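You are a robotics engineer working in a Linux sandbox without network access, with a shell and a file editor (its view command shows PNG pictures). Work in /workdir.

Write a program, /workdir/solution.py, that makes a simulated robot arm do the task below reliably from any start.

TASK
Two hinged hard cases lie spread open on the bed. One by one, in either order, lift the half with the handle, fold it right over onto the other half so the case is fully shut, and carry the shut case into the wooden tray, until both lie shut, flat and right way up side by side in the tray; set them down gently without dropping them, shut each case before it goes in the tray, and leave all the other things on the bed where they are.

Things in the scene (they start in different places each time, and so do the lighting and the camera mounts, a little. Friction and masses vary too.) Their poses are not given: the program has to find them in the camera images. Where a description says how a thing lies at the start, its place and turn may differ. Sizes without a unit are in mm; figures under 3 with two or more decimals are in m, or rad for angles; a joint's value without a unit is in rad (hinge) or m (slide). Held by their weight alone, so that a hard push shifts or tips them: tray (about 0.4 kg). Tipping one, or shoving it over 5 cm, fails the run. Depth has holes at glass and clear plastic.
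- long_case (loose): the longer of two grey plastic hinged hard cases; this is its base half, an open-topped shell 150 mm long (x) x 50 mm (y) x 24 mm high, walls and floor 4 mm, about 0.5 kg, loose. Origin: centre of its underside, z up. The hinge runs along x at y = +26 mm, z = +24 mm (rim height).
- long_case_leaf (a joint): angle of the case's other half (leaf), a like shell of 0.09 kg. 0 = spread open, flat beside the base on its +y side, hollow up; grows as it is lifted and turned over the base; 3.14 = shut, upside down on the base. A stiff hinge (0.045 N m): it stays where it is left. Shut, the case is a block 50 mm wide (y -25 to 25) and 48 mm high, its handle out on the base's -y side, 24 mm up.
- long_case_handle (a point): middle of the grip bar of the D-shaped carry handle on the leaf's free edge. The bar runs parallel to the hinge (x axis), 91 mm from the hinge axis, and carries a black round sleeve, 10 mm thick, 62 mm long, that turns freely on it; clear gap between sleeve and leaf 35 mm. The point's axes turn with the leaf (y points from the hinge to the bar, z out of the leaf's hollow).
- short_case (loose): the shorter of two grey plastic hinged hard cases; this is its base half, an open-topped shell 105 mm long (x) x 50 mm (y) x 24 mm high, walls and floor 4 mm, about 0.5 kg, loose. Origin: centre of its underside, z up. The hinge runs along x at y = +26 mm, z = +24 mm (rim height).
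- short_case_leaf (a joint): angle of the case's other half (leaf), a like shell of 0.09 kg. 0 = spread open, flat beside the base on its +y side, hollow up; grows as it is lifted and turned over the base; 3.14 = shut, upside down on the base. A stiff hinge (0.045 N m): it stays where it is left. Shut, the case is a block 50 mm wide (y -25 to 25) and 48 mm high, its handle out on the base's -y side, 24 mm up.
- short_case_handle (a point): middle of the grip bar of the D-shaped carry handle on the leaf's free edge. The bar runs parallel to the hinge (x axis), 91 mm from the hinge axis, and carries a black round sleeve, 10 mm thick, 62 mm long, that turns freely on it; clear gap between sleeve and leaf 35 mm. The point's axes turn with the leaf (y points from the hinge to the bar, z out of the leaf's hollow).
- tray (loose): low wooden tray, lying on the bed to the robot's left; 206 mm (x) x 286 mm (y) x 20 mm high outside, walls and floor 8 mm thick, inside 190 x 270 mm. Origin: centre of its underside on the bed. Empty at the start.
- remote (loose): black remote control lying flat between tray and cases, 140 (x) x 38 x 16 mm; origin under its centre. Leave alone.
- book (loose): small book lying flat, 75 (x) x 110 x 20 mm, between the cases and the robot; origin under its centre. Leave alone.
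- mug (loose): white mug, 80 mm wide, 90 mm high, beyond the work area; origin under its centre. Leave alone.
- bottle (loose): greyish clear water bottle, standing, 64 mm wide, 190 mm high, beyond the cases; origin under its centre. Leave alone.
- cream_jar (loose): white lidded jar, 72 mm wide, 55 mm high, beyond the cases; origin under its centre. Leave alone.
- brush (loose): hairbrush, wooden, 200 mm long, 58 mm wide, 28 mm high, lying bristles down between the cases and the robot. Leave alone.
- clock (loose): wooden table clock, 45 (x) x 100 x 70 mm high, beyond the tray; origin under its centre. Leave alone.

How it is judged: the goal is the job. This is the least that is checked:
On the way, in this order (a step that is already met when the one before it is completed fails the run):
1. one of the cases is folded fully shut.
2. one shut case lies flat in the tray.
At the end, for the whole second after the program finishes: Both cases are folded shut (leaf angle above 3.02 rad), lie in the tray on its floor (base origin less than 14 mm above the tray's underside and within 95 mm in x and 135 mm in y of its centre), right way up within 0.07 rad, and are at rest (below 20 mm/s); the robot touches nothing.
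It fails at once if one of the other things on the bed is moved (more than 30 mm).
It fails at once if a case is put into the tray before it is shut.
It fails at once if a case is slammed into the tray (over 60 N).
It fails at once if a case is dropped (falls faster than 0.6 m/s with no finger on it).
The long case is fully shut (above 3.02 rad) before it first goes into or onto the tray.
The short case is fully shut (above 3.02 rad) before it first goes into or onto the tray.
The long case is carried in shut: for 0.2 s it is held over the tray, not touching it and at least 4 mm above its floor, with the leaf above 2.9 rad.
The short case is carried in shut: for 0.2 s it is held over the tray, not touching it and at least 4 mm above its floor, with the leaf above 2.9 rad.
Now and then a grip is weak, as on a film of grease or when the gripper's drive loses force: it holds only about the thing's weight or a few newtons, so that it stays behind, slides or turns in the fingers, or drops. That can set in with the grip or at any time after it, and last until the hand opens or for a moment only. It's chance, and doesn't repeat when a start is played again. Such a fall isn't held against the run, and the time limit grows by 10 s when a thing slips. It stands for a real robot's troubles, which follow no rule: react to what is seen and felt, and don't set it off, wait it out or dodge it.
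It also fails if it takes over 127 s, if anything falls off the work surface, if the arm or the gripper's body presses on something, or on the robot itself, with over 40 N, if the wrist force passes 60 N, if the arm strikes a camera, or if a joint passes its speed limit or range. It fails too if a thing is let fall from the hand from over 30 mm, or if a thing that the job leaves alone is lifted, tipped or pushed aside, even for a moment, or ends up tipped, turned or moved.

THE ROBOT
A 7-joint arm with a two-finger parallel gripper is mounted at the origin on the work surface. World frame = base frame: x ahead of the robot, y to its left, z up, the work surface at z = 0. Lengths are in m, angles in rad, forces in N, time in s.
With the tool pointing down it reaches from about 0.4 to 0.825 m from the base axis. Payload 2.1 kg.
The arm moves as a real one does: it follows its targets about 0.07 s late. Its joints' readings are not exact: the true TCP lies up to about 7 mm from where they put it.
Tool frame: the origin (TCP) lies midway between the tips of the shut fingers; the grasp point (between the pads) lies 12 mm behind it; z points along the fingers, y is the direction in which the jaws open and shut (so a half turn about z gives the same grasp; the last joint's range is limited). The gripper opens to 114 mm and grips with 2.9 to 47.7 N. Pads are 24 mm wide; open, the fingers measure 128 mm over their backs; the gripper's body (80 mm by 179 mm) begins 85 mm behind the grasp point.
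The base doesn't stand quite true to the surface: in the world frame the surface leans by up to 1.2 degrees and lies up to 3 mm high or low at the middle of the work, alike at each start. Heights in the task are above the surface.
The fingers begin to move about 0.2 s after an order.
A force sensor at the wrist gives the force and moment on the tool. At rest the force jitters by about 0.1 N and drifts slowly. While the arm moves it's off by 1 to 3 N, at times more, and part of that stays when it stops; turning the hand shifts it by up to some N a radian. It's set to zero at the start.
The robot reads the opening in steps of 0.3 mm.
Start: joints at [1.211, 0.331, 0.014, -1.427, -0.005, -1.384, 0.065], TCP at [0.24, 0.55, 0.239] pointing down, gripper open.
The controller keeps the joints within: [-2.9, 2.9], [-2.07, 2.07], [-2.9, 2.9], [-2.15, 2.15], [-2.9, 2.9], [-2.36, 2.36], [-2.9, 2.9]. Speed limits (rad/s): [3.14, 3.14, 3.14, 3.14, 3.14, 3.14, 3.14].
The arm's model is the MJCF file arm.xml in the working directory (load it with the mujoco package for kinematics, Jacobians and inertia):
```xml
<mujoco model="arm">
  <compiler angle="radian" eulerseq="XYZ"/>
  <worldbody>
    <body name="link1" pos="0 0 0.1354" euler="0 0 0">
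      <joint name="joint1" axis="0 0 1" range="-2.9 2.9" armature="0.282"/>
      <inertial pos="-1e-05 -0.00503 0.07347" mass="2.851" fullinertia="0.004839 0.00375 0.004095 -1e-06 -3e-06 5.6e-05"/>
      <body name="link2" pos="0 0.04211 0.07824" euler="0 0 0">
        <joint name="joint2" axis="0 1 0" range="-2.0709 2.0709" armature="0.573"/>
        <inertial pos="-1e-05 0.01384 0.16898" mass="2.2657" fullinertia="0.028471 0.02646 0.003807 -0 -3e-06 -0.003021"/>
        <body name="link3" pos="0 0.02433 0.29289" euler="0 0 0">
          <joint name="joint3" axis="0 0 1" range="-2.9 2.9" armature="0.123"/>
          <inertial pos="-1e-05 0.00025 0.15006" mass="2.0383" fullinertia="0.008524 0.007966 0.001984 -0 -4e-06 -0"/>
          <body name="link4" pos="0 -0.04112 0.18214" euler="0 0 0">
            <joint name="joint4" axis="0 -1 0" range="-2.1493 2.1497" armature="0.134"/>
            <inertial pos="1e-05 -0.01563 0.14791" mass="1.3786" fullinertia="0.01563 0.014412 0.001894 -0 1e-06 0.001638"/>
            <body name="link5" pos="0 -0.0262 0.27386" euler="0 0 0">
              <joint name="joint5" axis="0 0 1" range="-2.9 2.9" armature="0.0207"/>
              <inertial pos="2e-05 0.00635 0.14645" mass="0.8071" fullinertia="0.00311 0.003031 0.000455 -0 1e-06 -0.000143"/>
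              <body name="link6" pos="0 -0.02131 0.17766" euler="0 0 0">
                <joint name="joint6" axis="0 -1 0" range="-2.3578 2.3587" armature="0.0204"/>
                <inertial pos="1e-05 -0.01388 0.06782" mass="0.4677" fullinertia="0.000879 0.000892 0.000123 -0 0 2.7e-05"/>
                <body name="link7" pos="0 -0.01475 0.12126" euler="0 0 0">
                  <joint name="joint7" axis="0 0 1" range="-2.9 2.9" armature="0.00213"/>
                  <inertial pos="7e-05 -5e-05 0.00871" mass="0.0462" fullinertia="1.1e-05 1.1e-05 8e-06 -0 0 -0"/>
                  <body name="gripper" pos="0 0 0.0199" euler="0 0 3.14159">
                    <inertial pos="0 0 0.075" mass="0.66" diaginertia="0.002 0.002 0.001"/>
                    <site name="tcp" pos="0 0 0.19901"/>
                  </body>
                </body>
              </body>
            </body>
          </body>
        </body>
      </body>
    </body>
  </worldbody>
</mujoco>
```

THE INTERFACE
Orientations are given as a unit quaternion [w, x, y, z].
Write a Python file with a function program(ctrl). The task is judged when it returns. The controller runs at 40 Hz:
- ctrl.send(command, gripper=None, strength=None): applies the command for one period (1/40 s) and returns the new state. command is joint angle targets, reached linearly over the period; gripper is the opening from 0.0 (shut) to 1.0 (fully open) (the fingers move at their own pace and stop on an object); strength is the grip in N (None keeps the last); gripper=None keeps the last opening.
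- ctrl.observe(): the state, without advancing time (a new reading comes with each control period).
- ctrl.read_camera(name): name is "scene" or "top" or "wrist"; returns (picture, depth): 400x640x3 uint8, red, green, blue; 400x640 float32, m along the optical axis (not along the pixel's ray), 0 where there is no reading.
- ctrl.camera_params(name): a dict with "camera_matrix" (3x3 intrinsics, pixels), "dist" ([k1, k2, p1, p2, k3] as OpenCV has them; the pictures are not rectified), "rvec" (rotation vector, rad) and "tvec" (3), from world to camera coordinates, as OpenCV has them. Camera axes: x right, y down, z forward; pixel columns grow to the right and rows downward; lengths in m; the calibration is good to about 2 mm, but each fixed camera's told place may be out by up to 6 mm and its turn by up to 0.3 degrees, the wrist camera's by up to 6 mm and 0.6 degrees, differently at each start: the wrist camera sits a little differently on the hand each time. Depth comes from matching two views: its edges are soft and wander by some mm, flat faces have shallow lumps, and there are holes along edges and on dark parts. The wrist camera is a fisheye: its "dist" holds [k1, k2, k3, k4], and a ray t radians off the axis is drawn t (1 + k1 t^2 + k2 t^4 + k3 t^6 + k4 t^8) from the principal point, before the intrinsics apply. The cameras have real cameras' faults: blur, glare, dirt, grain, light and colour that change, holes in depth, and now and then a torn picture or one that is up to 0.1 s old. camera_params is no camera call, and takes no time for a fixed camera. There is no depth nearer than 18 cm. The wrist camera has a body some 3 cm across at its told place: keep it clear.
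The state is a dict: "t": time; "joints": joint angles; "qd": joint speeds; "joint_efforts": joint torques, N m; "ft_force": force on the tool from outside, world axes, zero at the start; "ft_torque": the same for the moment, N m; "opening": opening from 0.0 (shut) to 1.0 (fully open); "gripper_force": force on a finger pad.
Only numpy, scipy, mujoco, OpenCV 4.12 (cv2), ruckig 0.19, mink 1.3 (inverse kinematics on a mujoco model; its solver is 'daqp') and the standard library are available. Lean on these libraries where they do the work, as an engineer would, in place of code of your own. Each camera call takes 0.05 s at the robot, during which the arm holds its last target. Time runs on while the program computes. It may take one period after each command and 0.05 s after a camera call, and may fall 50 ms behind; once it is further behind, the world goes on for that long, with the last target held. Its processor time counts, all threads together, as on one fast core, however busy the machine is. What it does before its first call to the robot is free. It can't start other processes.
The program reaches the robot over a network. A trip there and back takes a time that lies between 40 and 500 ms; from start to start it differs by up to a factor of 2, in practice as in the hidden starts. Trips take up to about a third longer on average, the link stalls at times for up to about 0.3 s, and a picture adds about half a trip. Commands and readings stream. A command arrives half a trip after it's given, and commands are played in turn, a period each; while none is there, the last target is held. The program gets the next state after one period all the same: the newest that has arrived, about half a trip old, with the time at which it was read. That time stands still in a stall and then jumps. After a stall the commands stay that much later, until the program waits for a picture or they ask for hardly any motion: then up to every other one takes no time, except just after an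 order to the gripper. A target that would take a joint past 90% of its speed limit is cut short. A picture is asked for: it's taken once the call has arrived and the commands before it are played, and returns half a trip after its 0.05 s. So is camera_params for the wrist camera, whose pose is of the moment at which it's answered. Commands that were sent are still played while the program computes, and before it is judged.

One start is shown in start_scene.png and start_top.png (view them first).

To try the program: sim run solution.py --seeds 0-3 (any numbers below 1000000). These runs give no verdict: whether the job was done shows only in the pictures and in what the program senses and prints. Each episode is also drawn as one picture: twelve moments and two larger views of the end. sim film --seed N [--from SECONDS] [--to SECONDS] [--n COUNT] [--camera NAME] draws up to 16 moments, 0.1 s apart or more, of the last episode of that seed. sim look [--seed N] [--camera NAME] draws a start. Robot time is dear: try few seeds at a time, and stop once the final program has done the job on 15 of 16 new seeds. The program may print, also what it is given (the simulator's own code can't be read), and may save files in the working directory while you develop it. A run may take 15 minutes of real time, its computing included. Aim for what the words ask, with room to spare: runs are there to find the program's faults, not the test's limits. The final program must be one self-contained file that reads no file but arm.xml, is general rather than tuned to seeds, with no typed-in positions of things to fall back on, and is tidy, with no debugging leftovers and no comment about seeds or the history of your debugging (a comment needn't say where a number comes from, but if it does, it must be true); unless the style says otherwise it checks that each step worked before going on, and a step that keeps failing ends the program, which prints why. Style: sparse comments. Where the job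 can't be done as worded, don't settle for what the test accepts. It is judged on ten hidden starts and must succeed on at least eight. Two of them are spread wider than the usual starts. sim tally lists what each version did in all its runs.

```bash
cd /workdir; ls -la; sim --help; nproc; python -V
```

View /workdir/start_scene.png

View /workdir/start_top.png

```text
total 852
drwxr-xr-x  3 agent agent   4096 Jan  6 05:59 .
drwxr-xr-x 23 root  root    4096 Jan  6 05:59 ..
-rw-r--r--  1 agent agent   2408 Jan  1  1970 arm.xml
drwxr-xr-x  2 agent agent   4096 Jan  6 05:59 pics
-rw-r--r--  1 agent agent 283849 Jan  1  1970 start_scene.png
-rw-r--r--  1 agent agent 566244 Jan  1  1970 start_top.png
usage: sim [-h] {run,look,film,tally} ...

positional arguments:
  {run,look,film,tally}

options:
  -h, --help            show this help message and exit
4
Python 3.13.15
```

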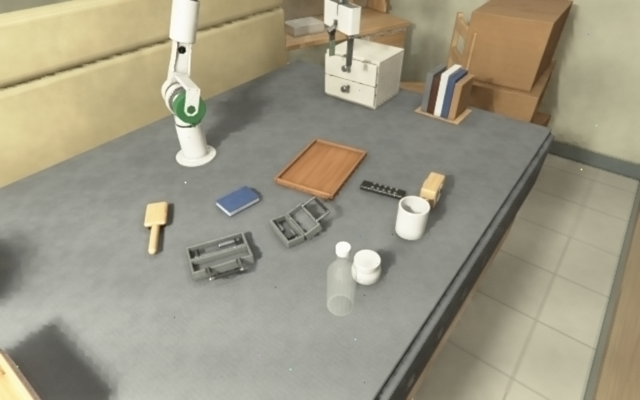

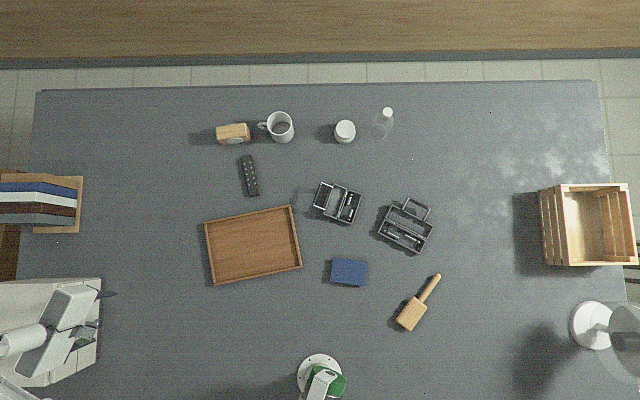

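```bash
cd /workdir; for c in run look film tally; do sim $c --help; done; ls pics; cat arm.xml | head -5; python -c "import matplotlib; print(matplotlib.__version__)"; pip list 2>/dev/null
```

```text
usage: sim run [-h] [--seeds SEEDS] [--film] program

positional arguments:
  program

options:
  -h, --help     show this help message and exit
  --seeds SEEDS
  --film
usage: sim look [-h] [--seed SEED] [--camera CAMERA]

options:
  -h, --help       show this help message and exit
  --seed SEED
  --camera CAMERA
usage: sim film [-h] [--seed SEED] [--from START] [--to STOP] [--n N]
                [--camera CAMERA]

options:
  -h, --help       show this help message and exit
  --seed SEED
  --from START
  --to STOP
  --n N
  --camera CAMERA
usage: sim tally [-h] [program]

positional arguments:
  program

options:
  -h, --help  show this help message and exit
<mujoco model="arm">
  <compiler angle="radian" eulerseq="XYZ"/>
  <worldbody>
    <body name="link1" pos="0 0 0.1354" euler="0 0 0">
      <joint name="joint1" axis="0 0 1" range="-2.9 2.9" armature="0.282"/>
Traceback (most recent call last):
  File "<string>", line 1, in <module>
    import matplotlib; print(matplotlib.__version__)
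    ^^^^^^^^^^^^^^^^^
ModuleNotFoundError: No module named 'matplotlib'
```

```bash
cd /workdir; for s in 0 1 2 3 4 5; do sim look --seed $s --camera top; done; sim look --seed 0 --camera wrist; ls pics
```

```text
picture: /workdir/pics/look_1.png
picture: /workdir/pics/look_2.png
picture: /workdir/pics/look_3.png
picture: /workdir/pics/look_4.png
picture: /workdir/pics/look_5.png
picture: /workdir/pics/look_6.png
picture: /workdir/pics/look_7.png
look_1.png
look_2.png
look_3.png
look_4.png
look_5.png
look_6.png
look_7.png
```

```bash
cd /workdir; python -c "
import cv2,numpy as np
im=[cv2.imread(f'pics/look_{i}.png') for i in range(1,7)]
print(im[0].shape)
im=[cv2.resize(i[60:380,140:500],None,fx=1.7,fy=1.7,interpolation=cv2.INTER_CUBIC) for i in im]
cv2.imwrite('m.png',np.vstack([np.hstack(im[:3]),np.hstack(im[3:])]))"
```

View /workdir/m.png

View /workdir/pics/look_7.png

```text
(400, 640, 3)
```

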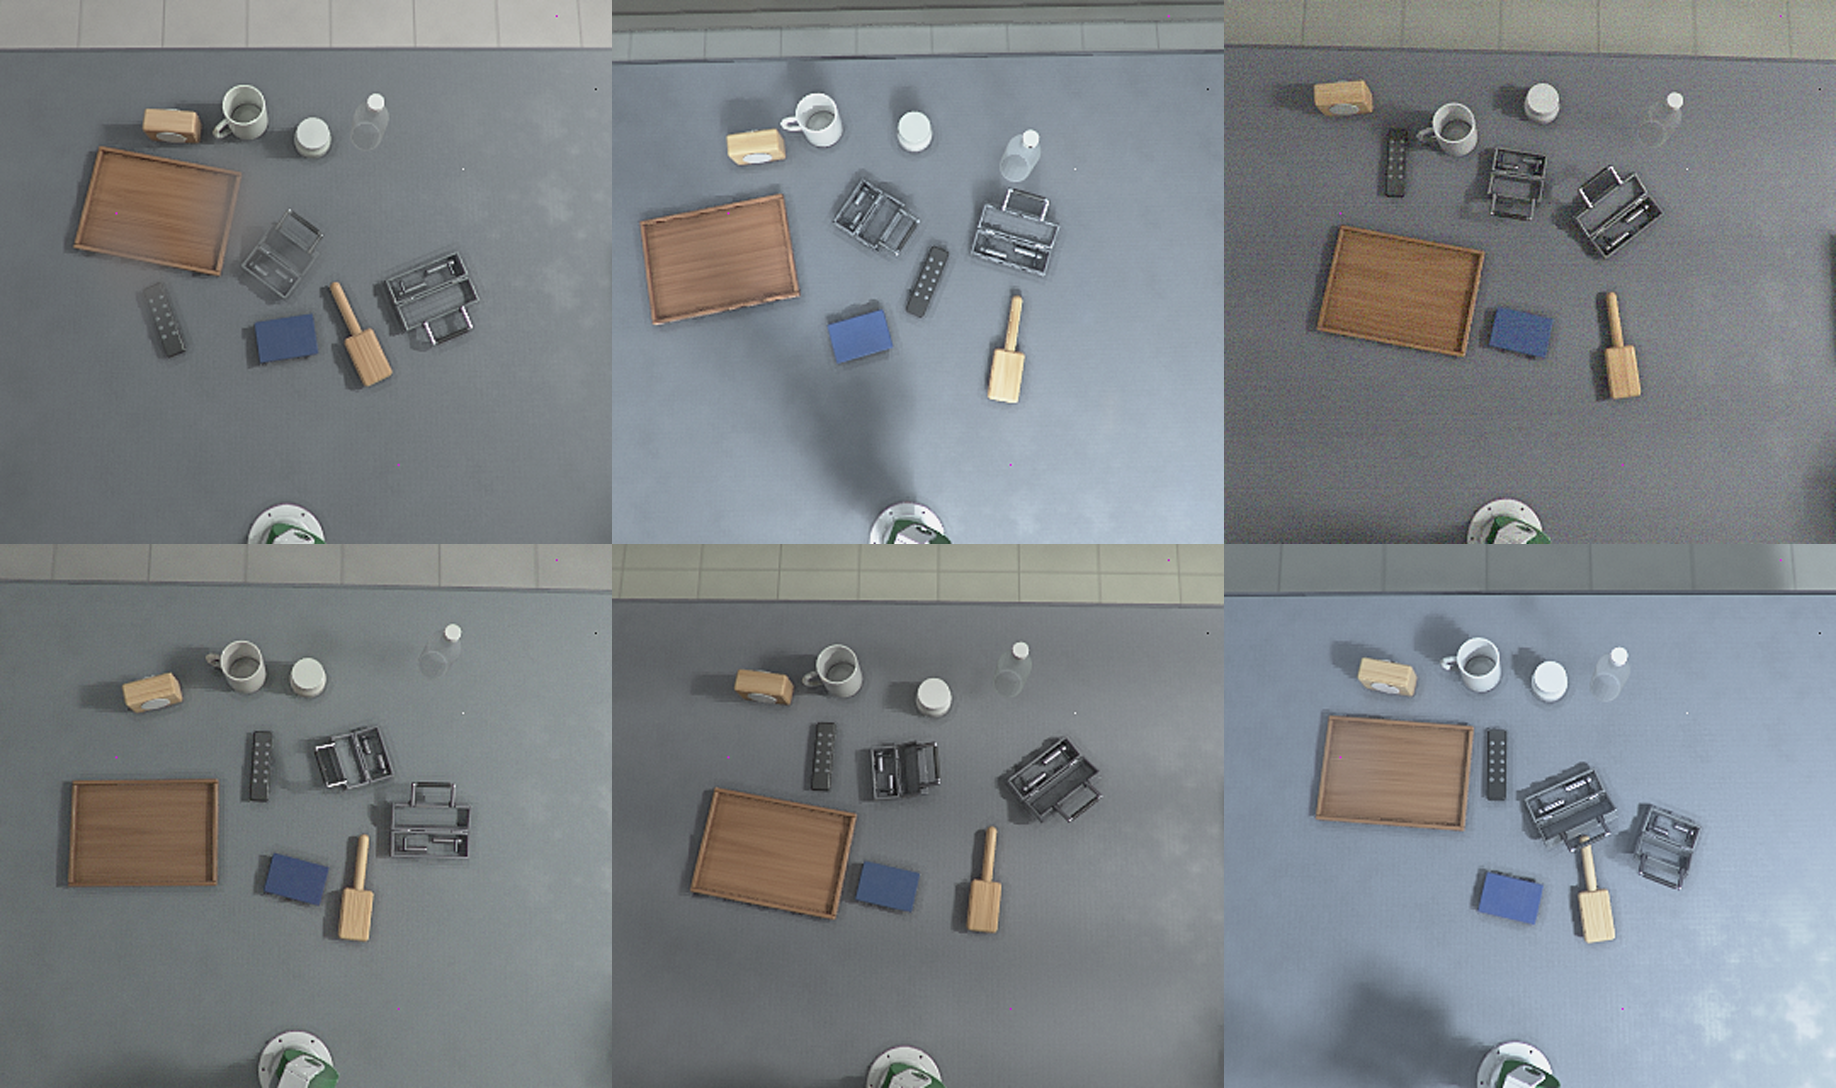

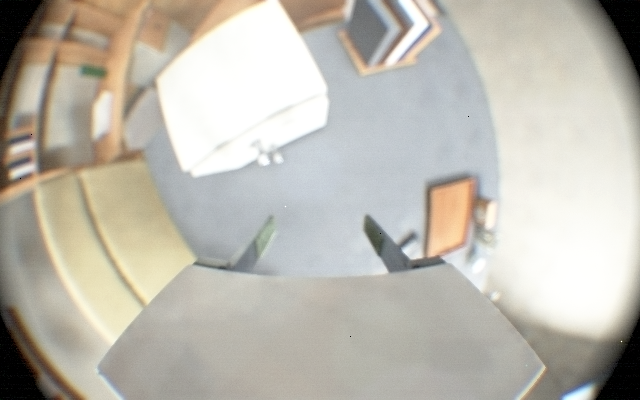

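```bash
cd /workdir; mkdir -p data; cat > grab.py <<'E'
import numpy as np, pickle, time, os
def program(ctrl):
    out={}
    s=ctrl.observe(); print(s)
    for n in ['top','scene','wrist','top','scene','top']:
        t=ctrl.observe()['t']
        im,d=ctrl.read_camera(n); p=ctrl.camera_params(n)
        out.setdefault(n,[]).append((im,d,p))
        print(n,t,ctrl.observe()['t'])
    print({k:v[0][2] for k,v in out.items()})
    out['s']=s
    pickle.dump(out,open('data/g_%d.pkl'%(time.time()*1000),'wb'))
E
sim run grab.py --seeds 3-5; ls -la data
```

```text
seed 3: ran (4.98 s)
  peaks (forces smoothed over 0.04 s; joint_speed as a share of its limit): {'wrist_N': 0.17, 'joint_speed': 0.0}
  printed:
    {'t': 0.0, 'joints': array([ 1.21222101e+00,  3.30604889e-01,  1.73898087e-02, -1.43150386e+00,
           -4.19574335e-05, -1.38030685e+00,  6.64515165e-02]), 'qd': array([ 0.00192585,  0.00019215,  0.00177787, -0.00071078,  0.00164783,
            0.00128968,  0.00203755]), 'joint_efforts': array([-1.56937362e-01, -2.37237932e+01, -9.15092190e-01,  1.00070025e+01,
           -4.17979893e-01,  1.74788888e-02,  6.61500645e-02]), 'ft_force': array([0., 0., 0.]), 'ft_torque': array([-0.00423498, -0.00588738, -0.00900283]), 'gripper_force': 0.0, 'opening': 0.9995596265633258}
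    top 0.0 0.375
    scene 0.375 0.9417
    wrist 0.9417 1.8333
    top 1.8333 2.3917
    scene 2.3917 2.9583
    top 2.9583 3.5083
    {'top': {'camera_matrix': array([[366.35,   0.  , 321.98],
           [  0.  , 366.46, 193.03],
           [  0.  ,   0.  ,   1.  ]]), 'dist': array([-0.0326 ,  0.03686, -0.00016, -0.00024, -0.01284]), 'rvec': array([ 2.17343618, -2.12429263,  0.13849032]), 'tvec': array([-0.03084914,  0.55886464,  1.16168322])}, 'scene': {'camera_matrix': array([[395.44444444,   0.        , 315.61111111],
           [  0.        , 395.44444444, 202.38888889],
           [  0.        ,   0.        ,   1.        ]]), 'dist': array([0.0033, 0.    , 0.    , 0.    , 0.    ]), 'rvec': array([ 2.19734627,  0.73655573, -0.3488739 ]), 'tvec': array([-0.42836627, -0.20600133,  1.41194325])}, 'wrist': {'camera_matrix': array([[152.5 ,   0.  , 320.5 ],
           [  0.  , 152.2 , 197.15],
           [  0.  ,   0.  ,   1.  ]]), 'dist': array([ 0.1013, -0.0175,  0.    ,  0.    ]), 'rvec': array([-2.81657369,  0.58198933,  0.08728509]), 'tvec': array([-0.00078858,  0.54281697,  0.58168993])}}
seed 4: ran (4.33 s)
  peaks (forces smoothed over 0.04 s; joint_speed as a share of its limit): {'wrist_N': 0.17, 'joint_speed': 0.0}
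  printed:
    {'t': 0.0, 'joints': array([ 1.21222067e+00,  3.30605341e-01,  1.73915322e-02, -1.43150193e+00,
           -4.46935531e-05, -1.38030702e+00,  6.64462958e-02]), 'qd': array([ 0.00166349, -0.0004781 ,  0.00160202, -0.00021897,  0.0019055 ,
            0.00156388,  0.00203581]), 'joint_efforts': array([ -0.19589879, -23.79717838,  -0.9367831 ,  10.07209563,
            -0.44498205,   0.06116875,  -0.02389157]), 'ft_force': array([0., 0., 0.]), 'ft_torque': array([ 0.01672202, -0.01201045,  0.01795754]), 'gripper_force': 0.0, 'opening': 0.9995596265633258}
    top 0.0 0.3417
    scene 0.3417 0.8
    wrist 0.8 1.5333
    top 1.5333 2.0
    scene 2.0 2.4333
    top 2.4333 2.9
    {'top': {'camera_matrix': array([[366.35,   0.  , 321.98],
           [  0.  , 366.46, 193.03],
           [  0.  ,   0.  ,   1.  ]]), 'dist': array([-0.0326 ,  0.03686, -0.00016, -0.00024, -0.01284]), 'rvec': array([ 2.1380351 , -2.11506087,  0.16974095]), 'tvec': array([-0.03123781,  0.57772565,  1.14210591])}, 'scene': {'camera_matrix': array([[395.44444444,   0.        , 315.61111111],
           [  0.        , 395.44444444, 202.38888889],
           [  0.        ,   0.        ,   1.        ]]), 'dist': array([0.0033, 0.    , 0.    , 0.    , 0.    ]), 'rvec': array([ 2.17400503,  0.74066264, -0.36799466]), 'tvec': array([-0.42274763, -0.162253  ,  1.405311  ])}, 'wrist': {'camera_matrix': array([[152.5 ,   0.  , 320.5 ],
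           [  0.  , 152.2 , 197.15],
           [  0.  ,   0.  ,   1.  ]]), 'dist': array([ 0.1013, -0.0175,  0.    ,  0.    ]), 'rvec': array([-2.81656594,  0.58201329,  0.08725931]), 'tvec': array([-0.00079798,  0.54281099,  0.58168625])}}
seed 5: ran (4.32 s)
  peaks (forces smoothed over 0.04 s; joint_speed as a share of its limit): {'wrist_N': 0.17, 'joint_speed': 0.0}
  printed:
    {'t': 0.0, 'joints': array([ 1.21222119e+00,  3.30602790e-01,  1.73909067e-02, -1.43150753e+00,
           -4.42365303e-05, -1.38031004e+00,  6.64455671e-02]), 'qd': array([ 0.00152821, -0.00077529,  0.00211475, -0.00038789,  0.00194397,
            0.00085113,  0.00164629]), 'joint_efforts': array([ -0.1711412 , -23.81159514,  -0.88238163,   9.97968089,
            -0.45569313,  -0.03171448,   0.07891403]), 'ft_force': array([0., 0., 0.]), 'ft_torque': array([-0.0014132,  0.0037827,  0.0060637]), 'gripper_force': 0.0, 'opening': 0.9995596265633258}
    top 0.0 0.325
    scene 0.325 0.7667
    wrist 0.7667 1.5
    top 1.5 1.9583
    scene 1.9583 2.425
    top 2.425 2.875
    {'top': {'camera_matrix': array([[366.35,   0.  , 321.98],
           [  0.  , 366.46, 193.03],
           [  0.  ,   0.  ,   1.  ]]), 'dist': array([-0.0326 ,  0.03686, -0.00016, -0.00024, -0.01284]), 'rvec': array([ 2.13365478, -2.16460248,  0.19121461]), 'tvec': array([-0.03280922,  0.56873411,  1.13559332])}, 'scene': {'camera_matrix': array([[395.44444444,   0.        , 315.61111111],
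           [  0.        , 395.44444444, 202.38888889],
           [  0.        ,   0.        ,   1.        ]]), 'dist': array([0.0033, 0.    , 0.    , 0.    , 0.    ]), 'rvec': array([ 2.18301429,  0.72989333, -0.3258605 ]), 'tvec': array([-0.44388668, -0.18985982,  1.40097303])}, 'wrist': {'camera_matrix': array([[152.5 ,   0.  , 320.5 ],
           [  0.  , 152.2 , 197.15],
           [  0.  ,   0.  ,   1.  ]]), 'dist': array([ 0.1013, -0.0175,  0.    ,  0.    ]), 'rvec': array([-2.8165651 ,  0.58201472,  0.08725622]), 'tvec': array([-0.00080422,  0.54282287,  0.58168767])}}
3 run
total 31520
drwxr-xr-x 2 agent agent     4096 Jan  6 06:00 .
drwxr-xr-x 4 agent agent     4096 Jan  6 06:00 ..
-rw-r--r-- 1 agent agent 10755070 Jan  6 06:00 g_1799215244381.pkl
-rw-r--r-- 1 agent agent 10755070 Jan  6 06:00 g_1799215244600.pkl
-rw-r--r-- 1 agent agent 10755070 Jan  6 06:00 g_1799215245017.pkl
```

```bash
cd /workdir; cat > dev.py <<'E'
import numpy as np, cv2, pickle, glob, mujoco
def cloud(d,p,fish=False):
    v,u=np.mgrid[:400,:640]
    uv=np.stack([u,v],-1).reshape(-1,1,2).astype(float)
    if fish: n=cv2.fisheye.undistortPoints(uv,p['camera_matrix'],p['dist'])
    else: n=cv2.undistortPoints(uv,p['camera_matrix'],p['dist'])
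    n=n.reshape(400,640,2)
    P=np.dstack([n,np.ones((400,640))])*d[...,None]
    R=cv2.Rodrigues(p['rvec'])[0]
    return (P-p['tvec'])@R
def plane(P,ok):
    m=ok&(P[...,0]>.25)&(P[...,0]<.9)&(abs(P[...,1])<.5)&(abs(P[...,2])<.04)
    Q=P[m];A=np.c_[Q[:,:2],np.ones(len(Q))];w=np.ones(len(Q),bool)
    for th in (.015,.008,.005,.004):
        c=np.linalg.lstsq(A[w],Q[w,2],rcond=None)[0];w=abs(A@c-Q[:,2])<th
    return c,(A@c-Q[:,2])[w].std()
def hcol(h,ok,lo=-.01,hi=.07):
    c=cv2.applyColorMap(np.clip((h-lo)/(hi-lo)*255,0,255).astype(np.uint8),cv2.COLORMAP_TURBO);c[~ok]=0;return c
E
python -c "
from dev import *
rows=[]
for f in sorted(glob.glob('data/g_*')):
    o=pickle.load(open(f,'rb'));r=[]
    for n,k,sl in (('top',0,np.s_[130:290,290:470]),('top',1,np.s_[130:290,290:470]),('scene',0,np.s_[160:320,180:360])):
        im,d,p=o[n][k];P=cloud(d,p);c,s=plane(P,d>0);print(n,c,s,-cv2.Rodrigues(p['rvec'])[0].T@p['tvec'])
        h=P[...,2]-P[...,0]*c[0]-P[...,1]*c[1]-c[2]
        if k==0:r.append(im[sl][...,::-1])
        r.append(hcol(h,d>0)[sl])
    rows.append(np.hstack(r))
cv2.imwrite('m.png',cv2.resize(np.vstack(rows),None,fx=2.2,fy=2.2,interpolation=cv2.INTER_NEAREST))
m=mujoco.MjModel.from_xml_path('arm.xml');D=mujoco.MjData(m);D.qpos[:]=o['s']['joints'];mujoco.mj_forward(m,D)
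R=D.site_xmat[0].reshape(3,3);t=D.site_xpos[0];p=o['wrist'][0][2];Rc=cv2.Rodrigues(p['rvec'])[0]
print(R,t,R.T@(-Rc.T@p['tvec']-t),R.T@Rc.T)
"
```

View /workdir/m.png

```text
top [-0.01178556 -0.00129968 -0.0011373 ] 0.0021522091713999506 [ 0.37518097 -0.04020438  1.22342612]
top [-0.0110654  -0.00134748 -0.00155956] 0.0021549665381874962 [ 0.37518097 -0.04020438  1.22342612]
scene [-0.01329406  0.00061897  0.01140191] 0.0019464682660783673 [ 1.07143551 -0.65978566  0.77243087]
top [-0.00777244 -0.00127741  0.00494617] 0.0021325324346442263 [ 0.38398359 -0.01529272  1.21096237]
top [-0.00757254 -0.00138361  0.00484949] 0.0021299610040997215 [ 0.38398359 -0.01529272  1.21096237]
scene [-0.01100903 -0.00278669  0.00177424] 0.0019442254577186286 [ 1.06165808 -0.68779161  0.77177225]
top [-0.0102892  -0.00388092  0.00362796] 0.0021654936273437313 [ 0.3986048  -0.02693688  1.22604155]
top [-0.0104759  -0.00372585  0.00365436] 0.0021514187618555955 [ 0.3986048  -0.02693688  1.22604155]
scene [-0.00772698 -0.00121043  0.00335458] 0.0019506646622080392 [ 1.07386711 -0.68486747  0.77284146]
[[ 0.39729038  0.91767623 -0.00553927]
 [ 0.91769223 -0.39729038  0.00114841]
 [-0.00114683 -0.0055396  -0.999984  ]] [0.23566653 0.55117655 0.23636521] [ 0.07906975  0.00461362 -0.17890851] [[ 2.88578229e-04 -9.63815241e-01 -2.66570999e-01]
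 [ 9.99999958e-01  2.78022294e-04  7.73380933e-05]
 [-4.26952435e-07 -2.66571010e-01  9.63815281e-01]]
```

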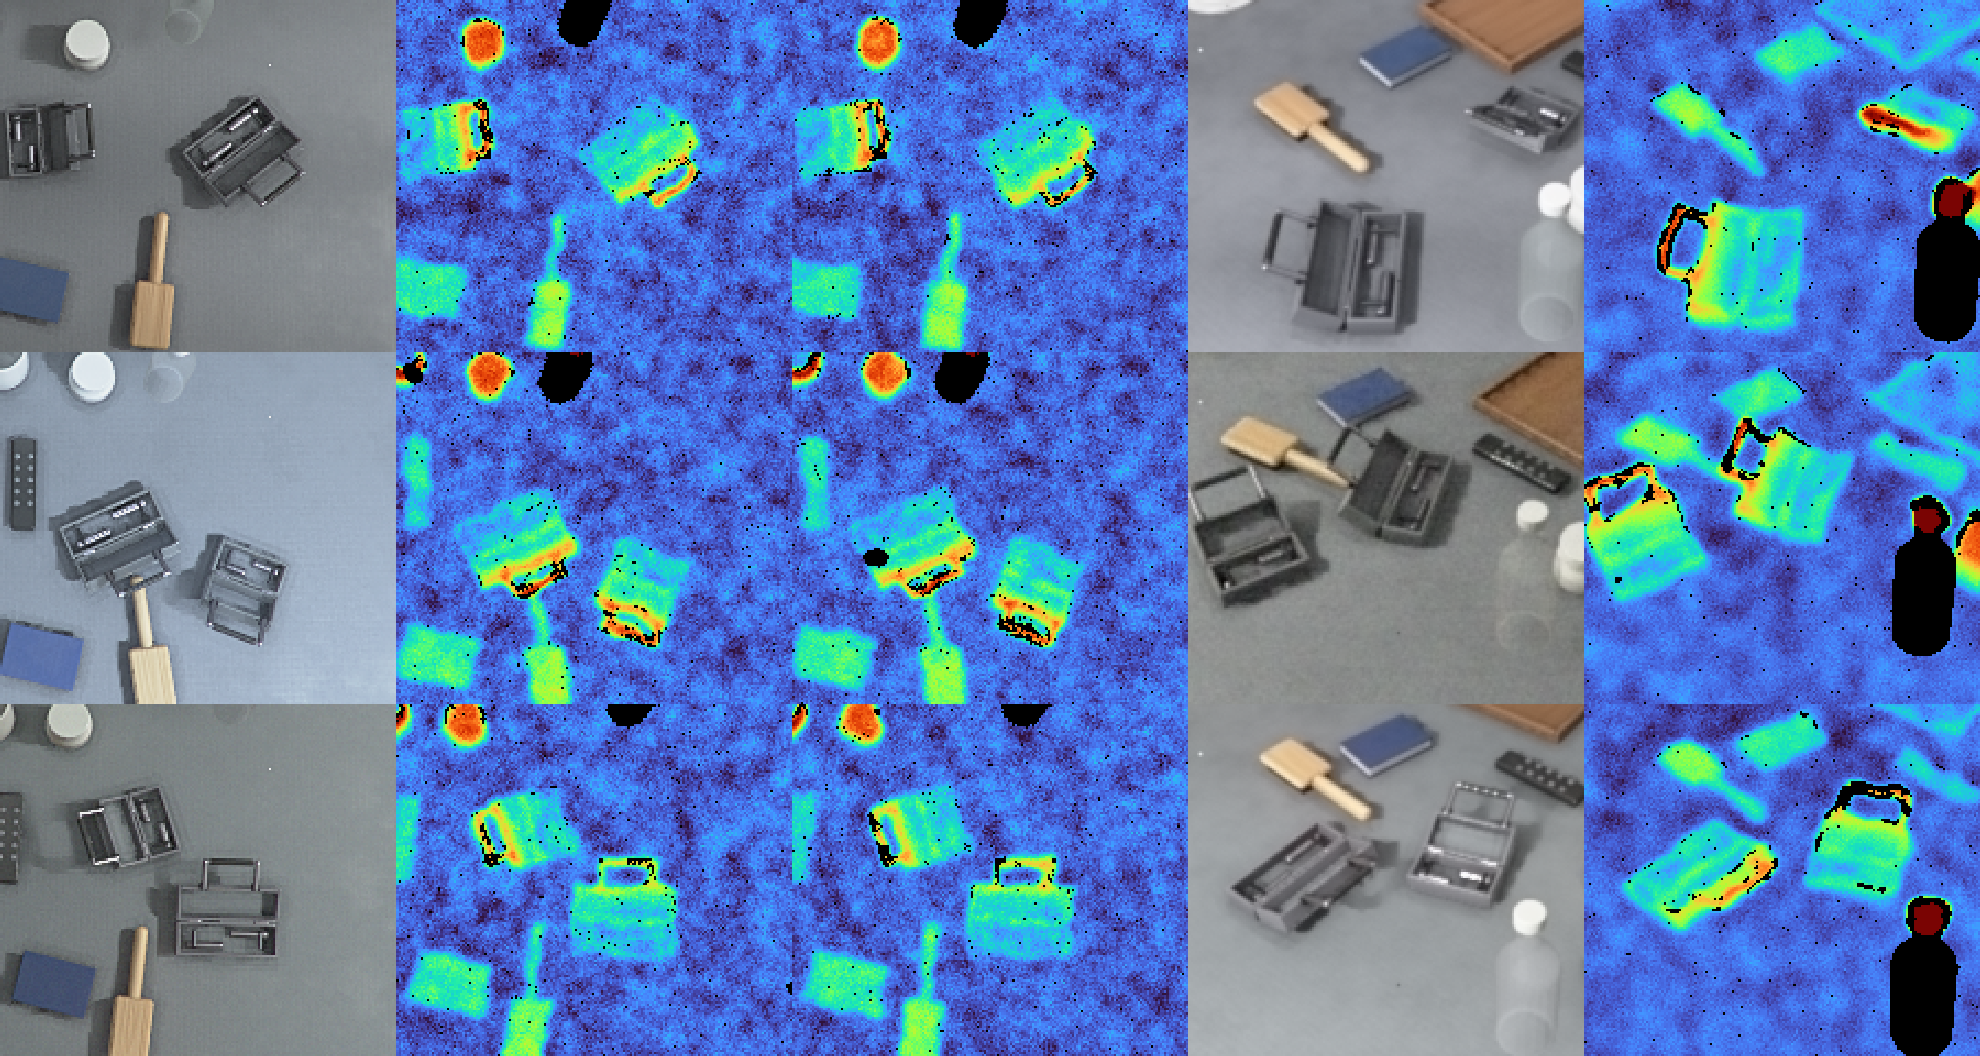

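```bash
cd /workdir; rm pics/*; for s in $(seq 6 29); do sim look --seed $s --camera top; done | awk '{print $2}' > l.txt; python -c "
import cv2,numpy as np
im=[cv2.imread(f.strip()) for f in open('l.txt')]
im=[cv2.resize(i[90:340,160:490],None,fx=1.45,fy=1.45,interpolation=cv2.INTER_CUBIC) for i in im]
for k in range(2):
  cv2.imwrite(f'm{k}.png',np.vstack([np.hstack(im[k*12+4*r:k*12+4*r+4]) for r in range(3)]))"
```

View /workdir/m0.png

View /workdir/m1.png

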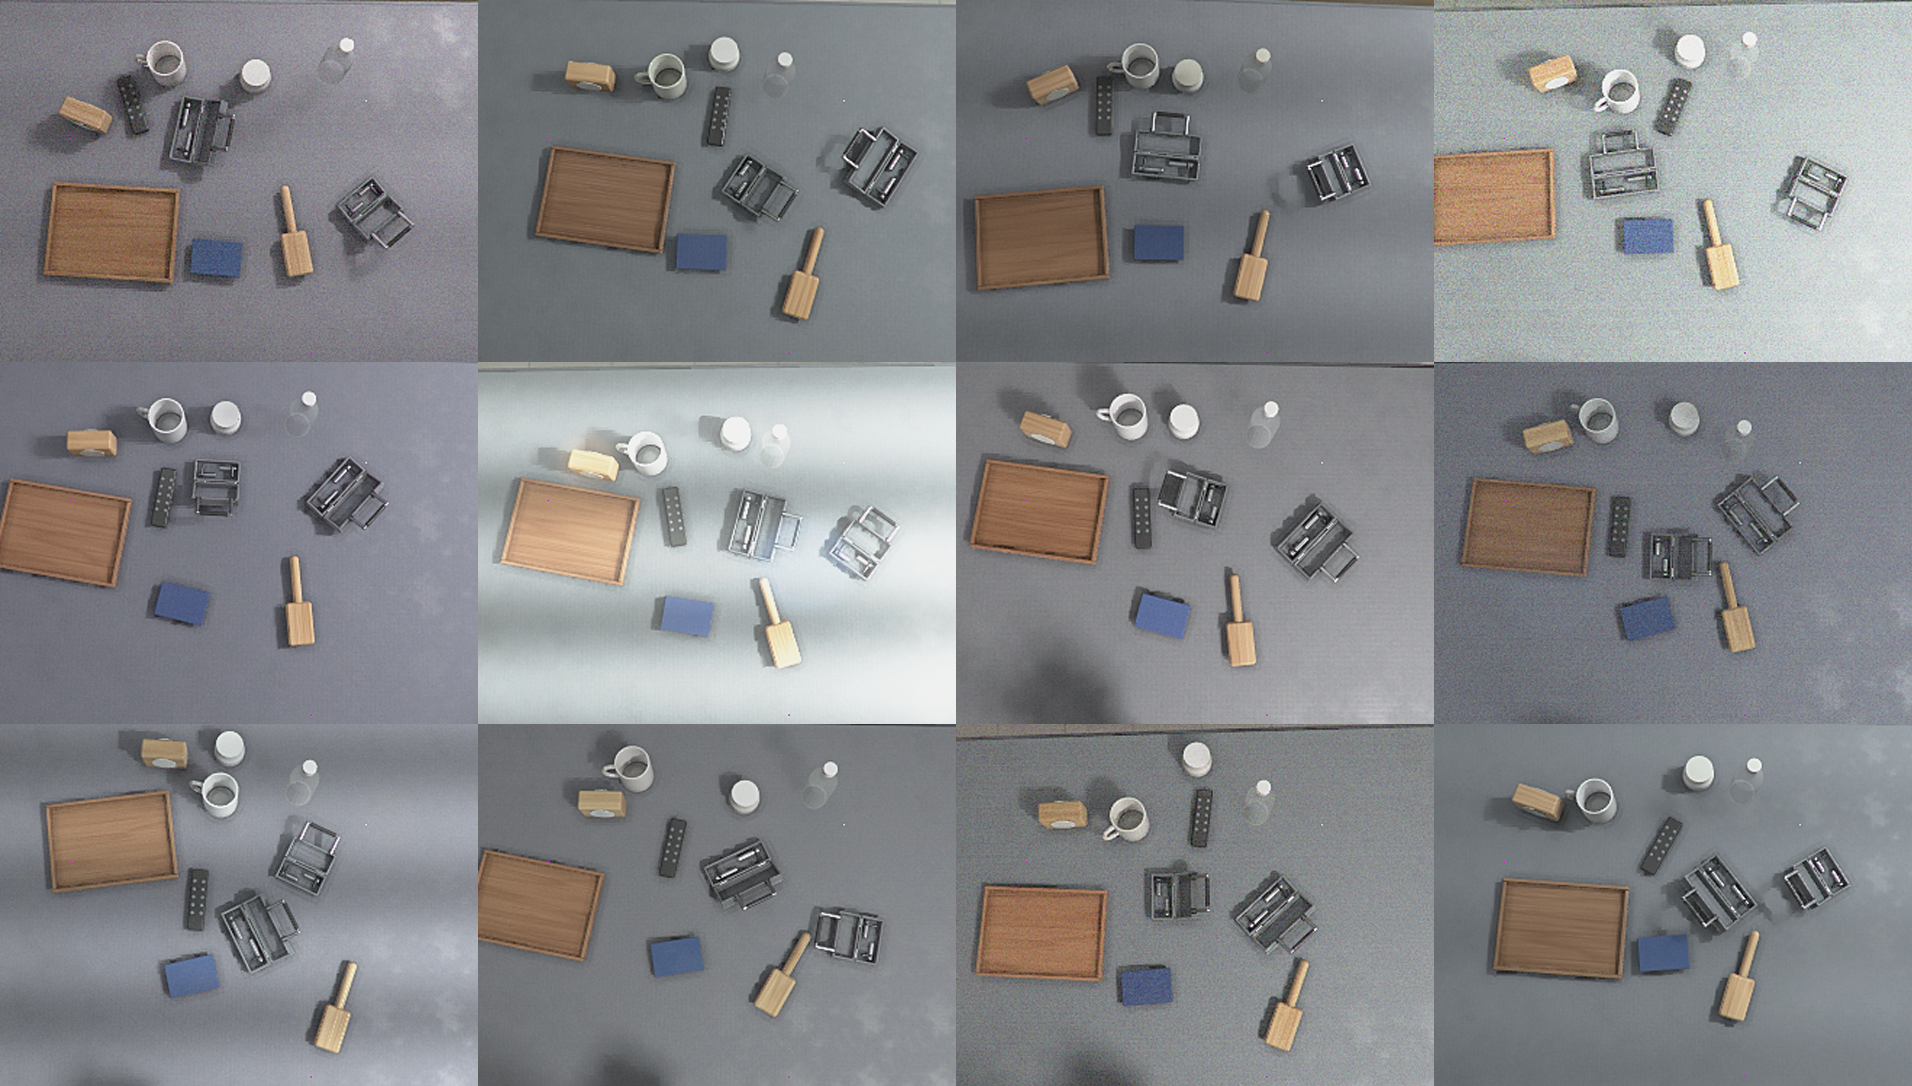

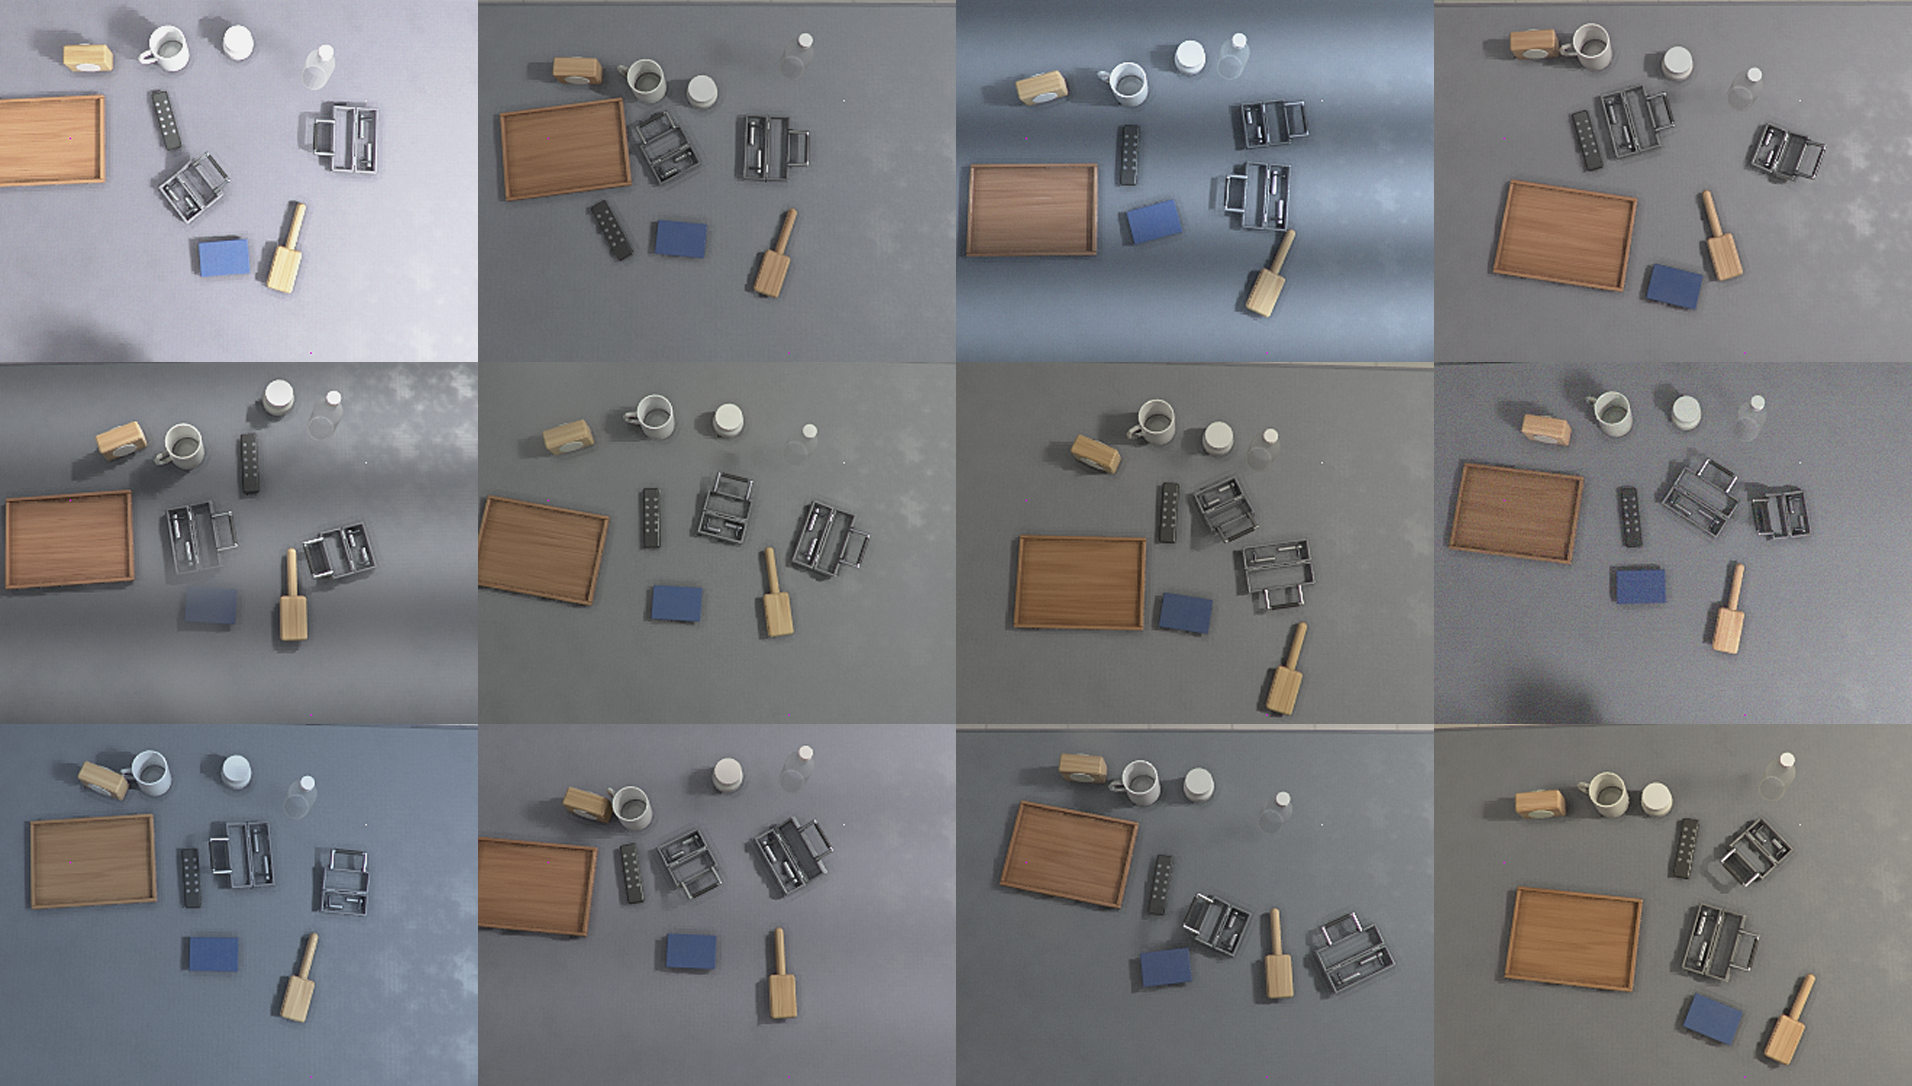

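```bash
cd /workdir; cat > core0.py <<'E'
import numpy as np, cv2, mujoco, mink, ruckig, pickle, time
from scipy.spatial.transform import Rotation
DT=.025
model=mujoco.MjModel.from_xml_path('arm.xml');conf=mink.Configuration(model)
task=mink.FrameTask('tcp','site',1.,.5,lm_damping=1e-3);post=mink.PostureTask(model,[1e-4,1e-4,.01,1e-4,.003,1e-4,1e-4]);post.set_target(np.array([0,.3,0,-1.4,0,-1.4,0]))
def fk(q):
    conf.update(np.array(q));return conf.get_transform_frame_to_world('tcp','site').as_matrix()
def ik(T,q):
    conf.update(np.array(q));task.set_target(mink.SE3.from_matrix(T))
    for i in range(60):
        v=mink.solve_ik(conf,[task,post],1.,'daqp',1e-4);v*=min(1,.3/abs(v).max());conf.integrate_inplace(v,1.)
    return conf.q.copy()
def down(p,yaw):
    T=np.eye(4);T[:3,3]=p;T[:3,:3]=Rotation.from_euler('z',yaw).as_matrix()@np.diag([1,-1,-1]);return T
def program(ctrl):
    q=np.array(ctrl.observe()['joints']);log=[];st=[]
    def go(T,g):
        nonlocal q
        q1=ik(T,q);n=int(max(abs(q1-q).max()/.9,.6)/DT)
        for s in np.linspace(0,1,n): st.append((q+(q1-q)*(3*s*s-2*s**3),ctrl.send(q+(q1-q)*(3*s*s-2*s**3),g)))
        q=q1
        for i in range(20): st.append((q,ctrl.send(q,g)))
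    def shot(n):
        im,d=ctrl.read_camera(n);p=ctrl.camera_params(n);log.append((n,im,d,p,q.copy(),ctrl.observe()))
    shot('top');shot('scene');shot('wrist')
    go(down([.45,.1,.24],0),1);shot('wrist')
    go(down([.52,-.08,.13],0),1);shot('wrist');shot('scene')
    go(down([.52,-.08,.13],0),0.35);shot('wrist');shot('scene')
    go(down([.52,-.08,.13],0),0);shot('wrist')
    go(down([.52,-.2,.12],-1.3),1);shot('wrist');shot('scene')
    go(down([.52,-.2,.12],-1.3),.35);shot('wrist');shot('scene')
    pickle.dump((log,st),open('data/w_%d.pkl'%(time.time()*1000),'wb'))
E
sim run core0.py --seeds 4-5
```

```text
seed 4: ran (16.6 s)
  peaks (forces smoothed over 0.04 s; joint_speed as a share of its limit): {'wrist_N': 4.95, 'joint_speed': 0.47}
seed 5: ran (16.83 s, 0.05 s of it while the program computed)
  peaks (forces smoothed over 0.04 s; joint_speed as a share of its limit): {'wrist_N': 3.18, 'joint_speed': 0.47}
seed 4 drawn, picture: /workdir/pics/film_5_4.png
seed 5 drawn, picture: /workdir/pics/film_5_5.png
2 run
```

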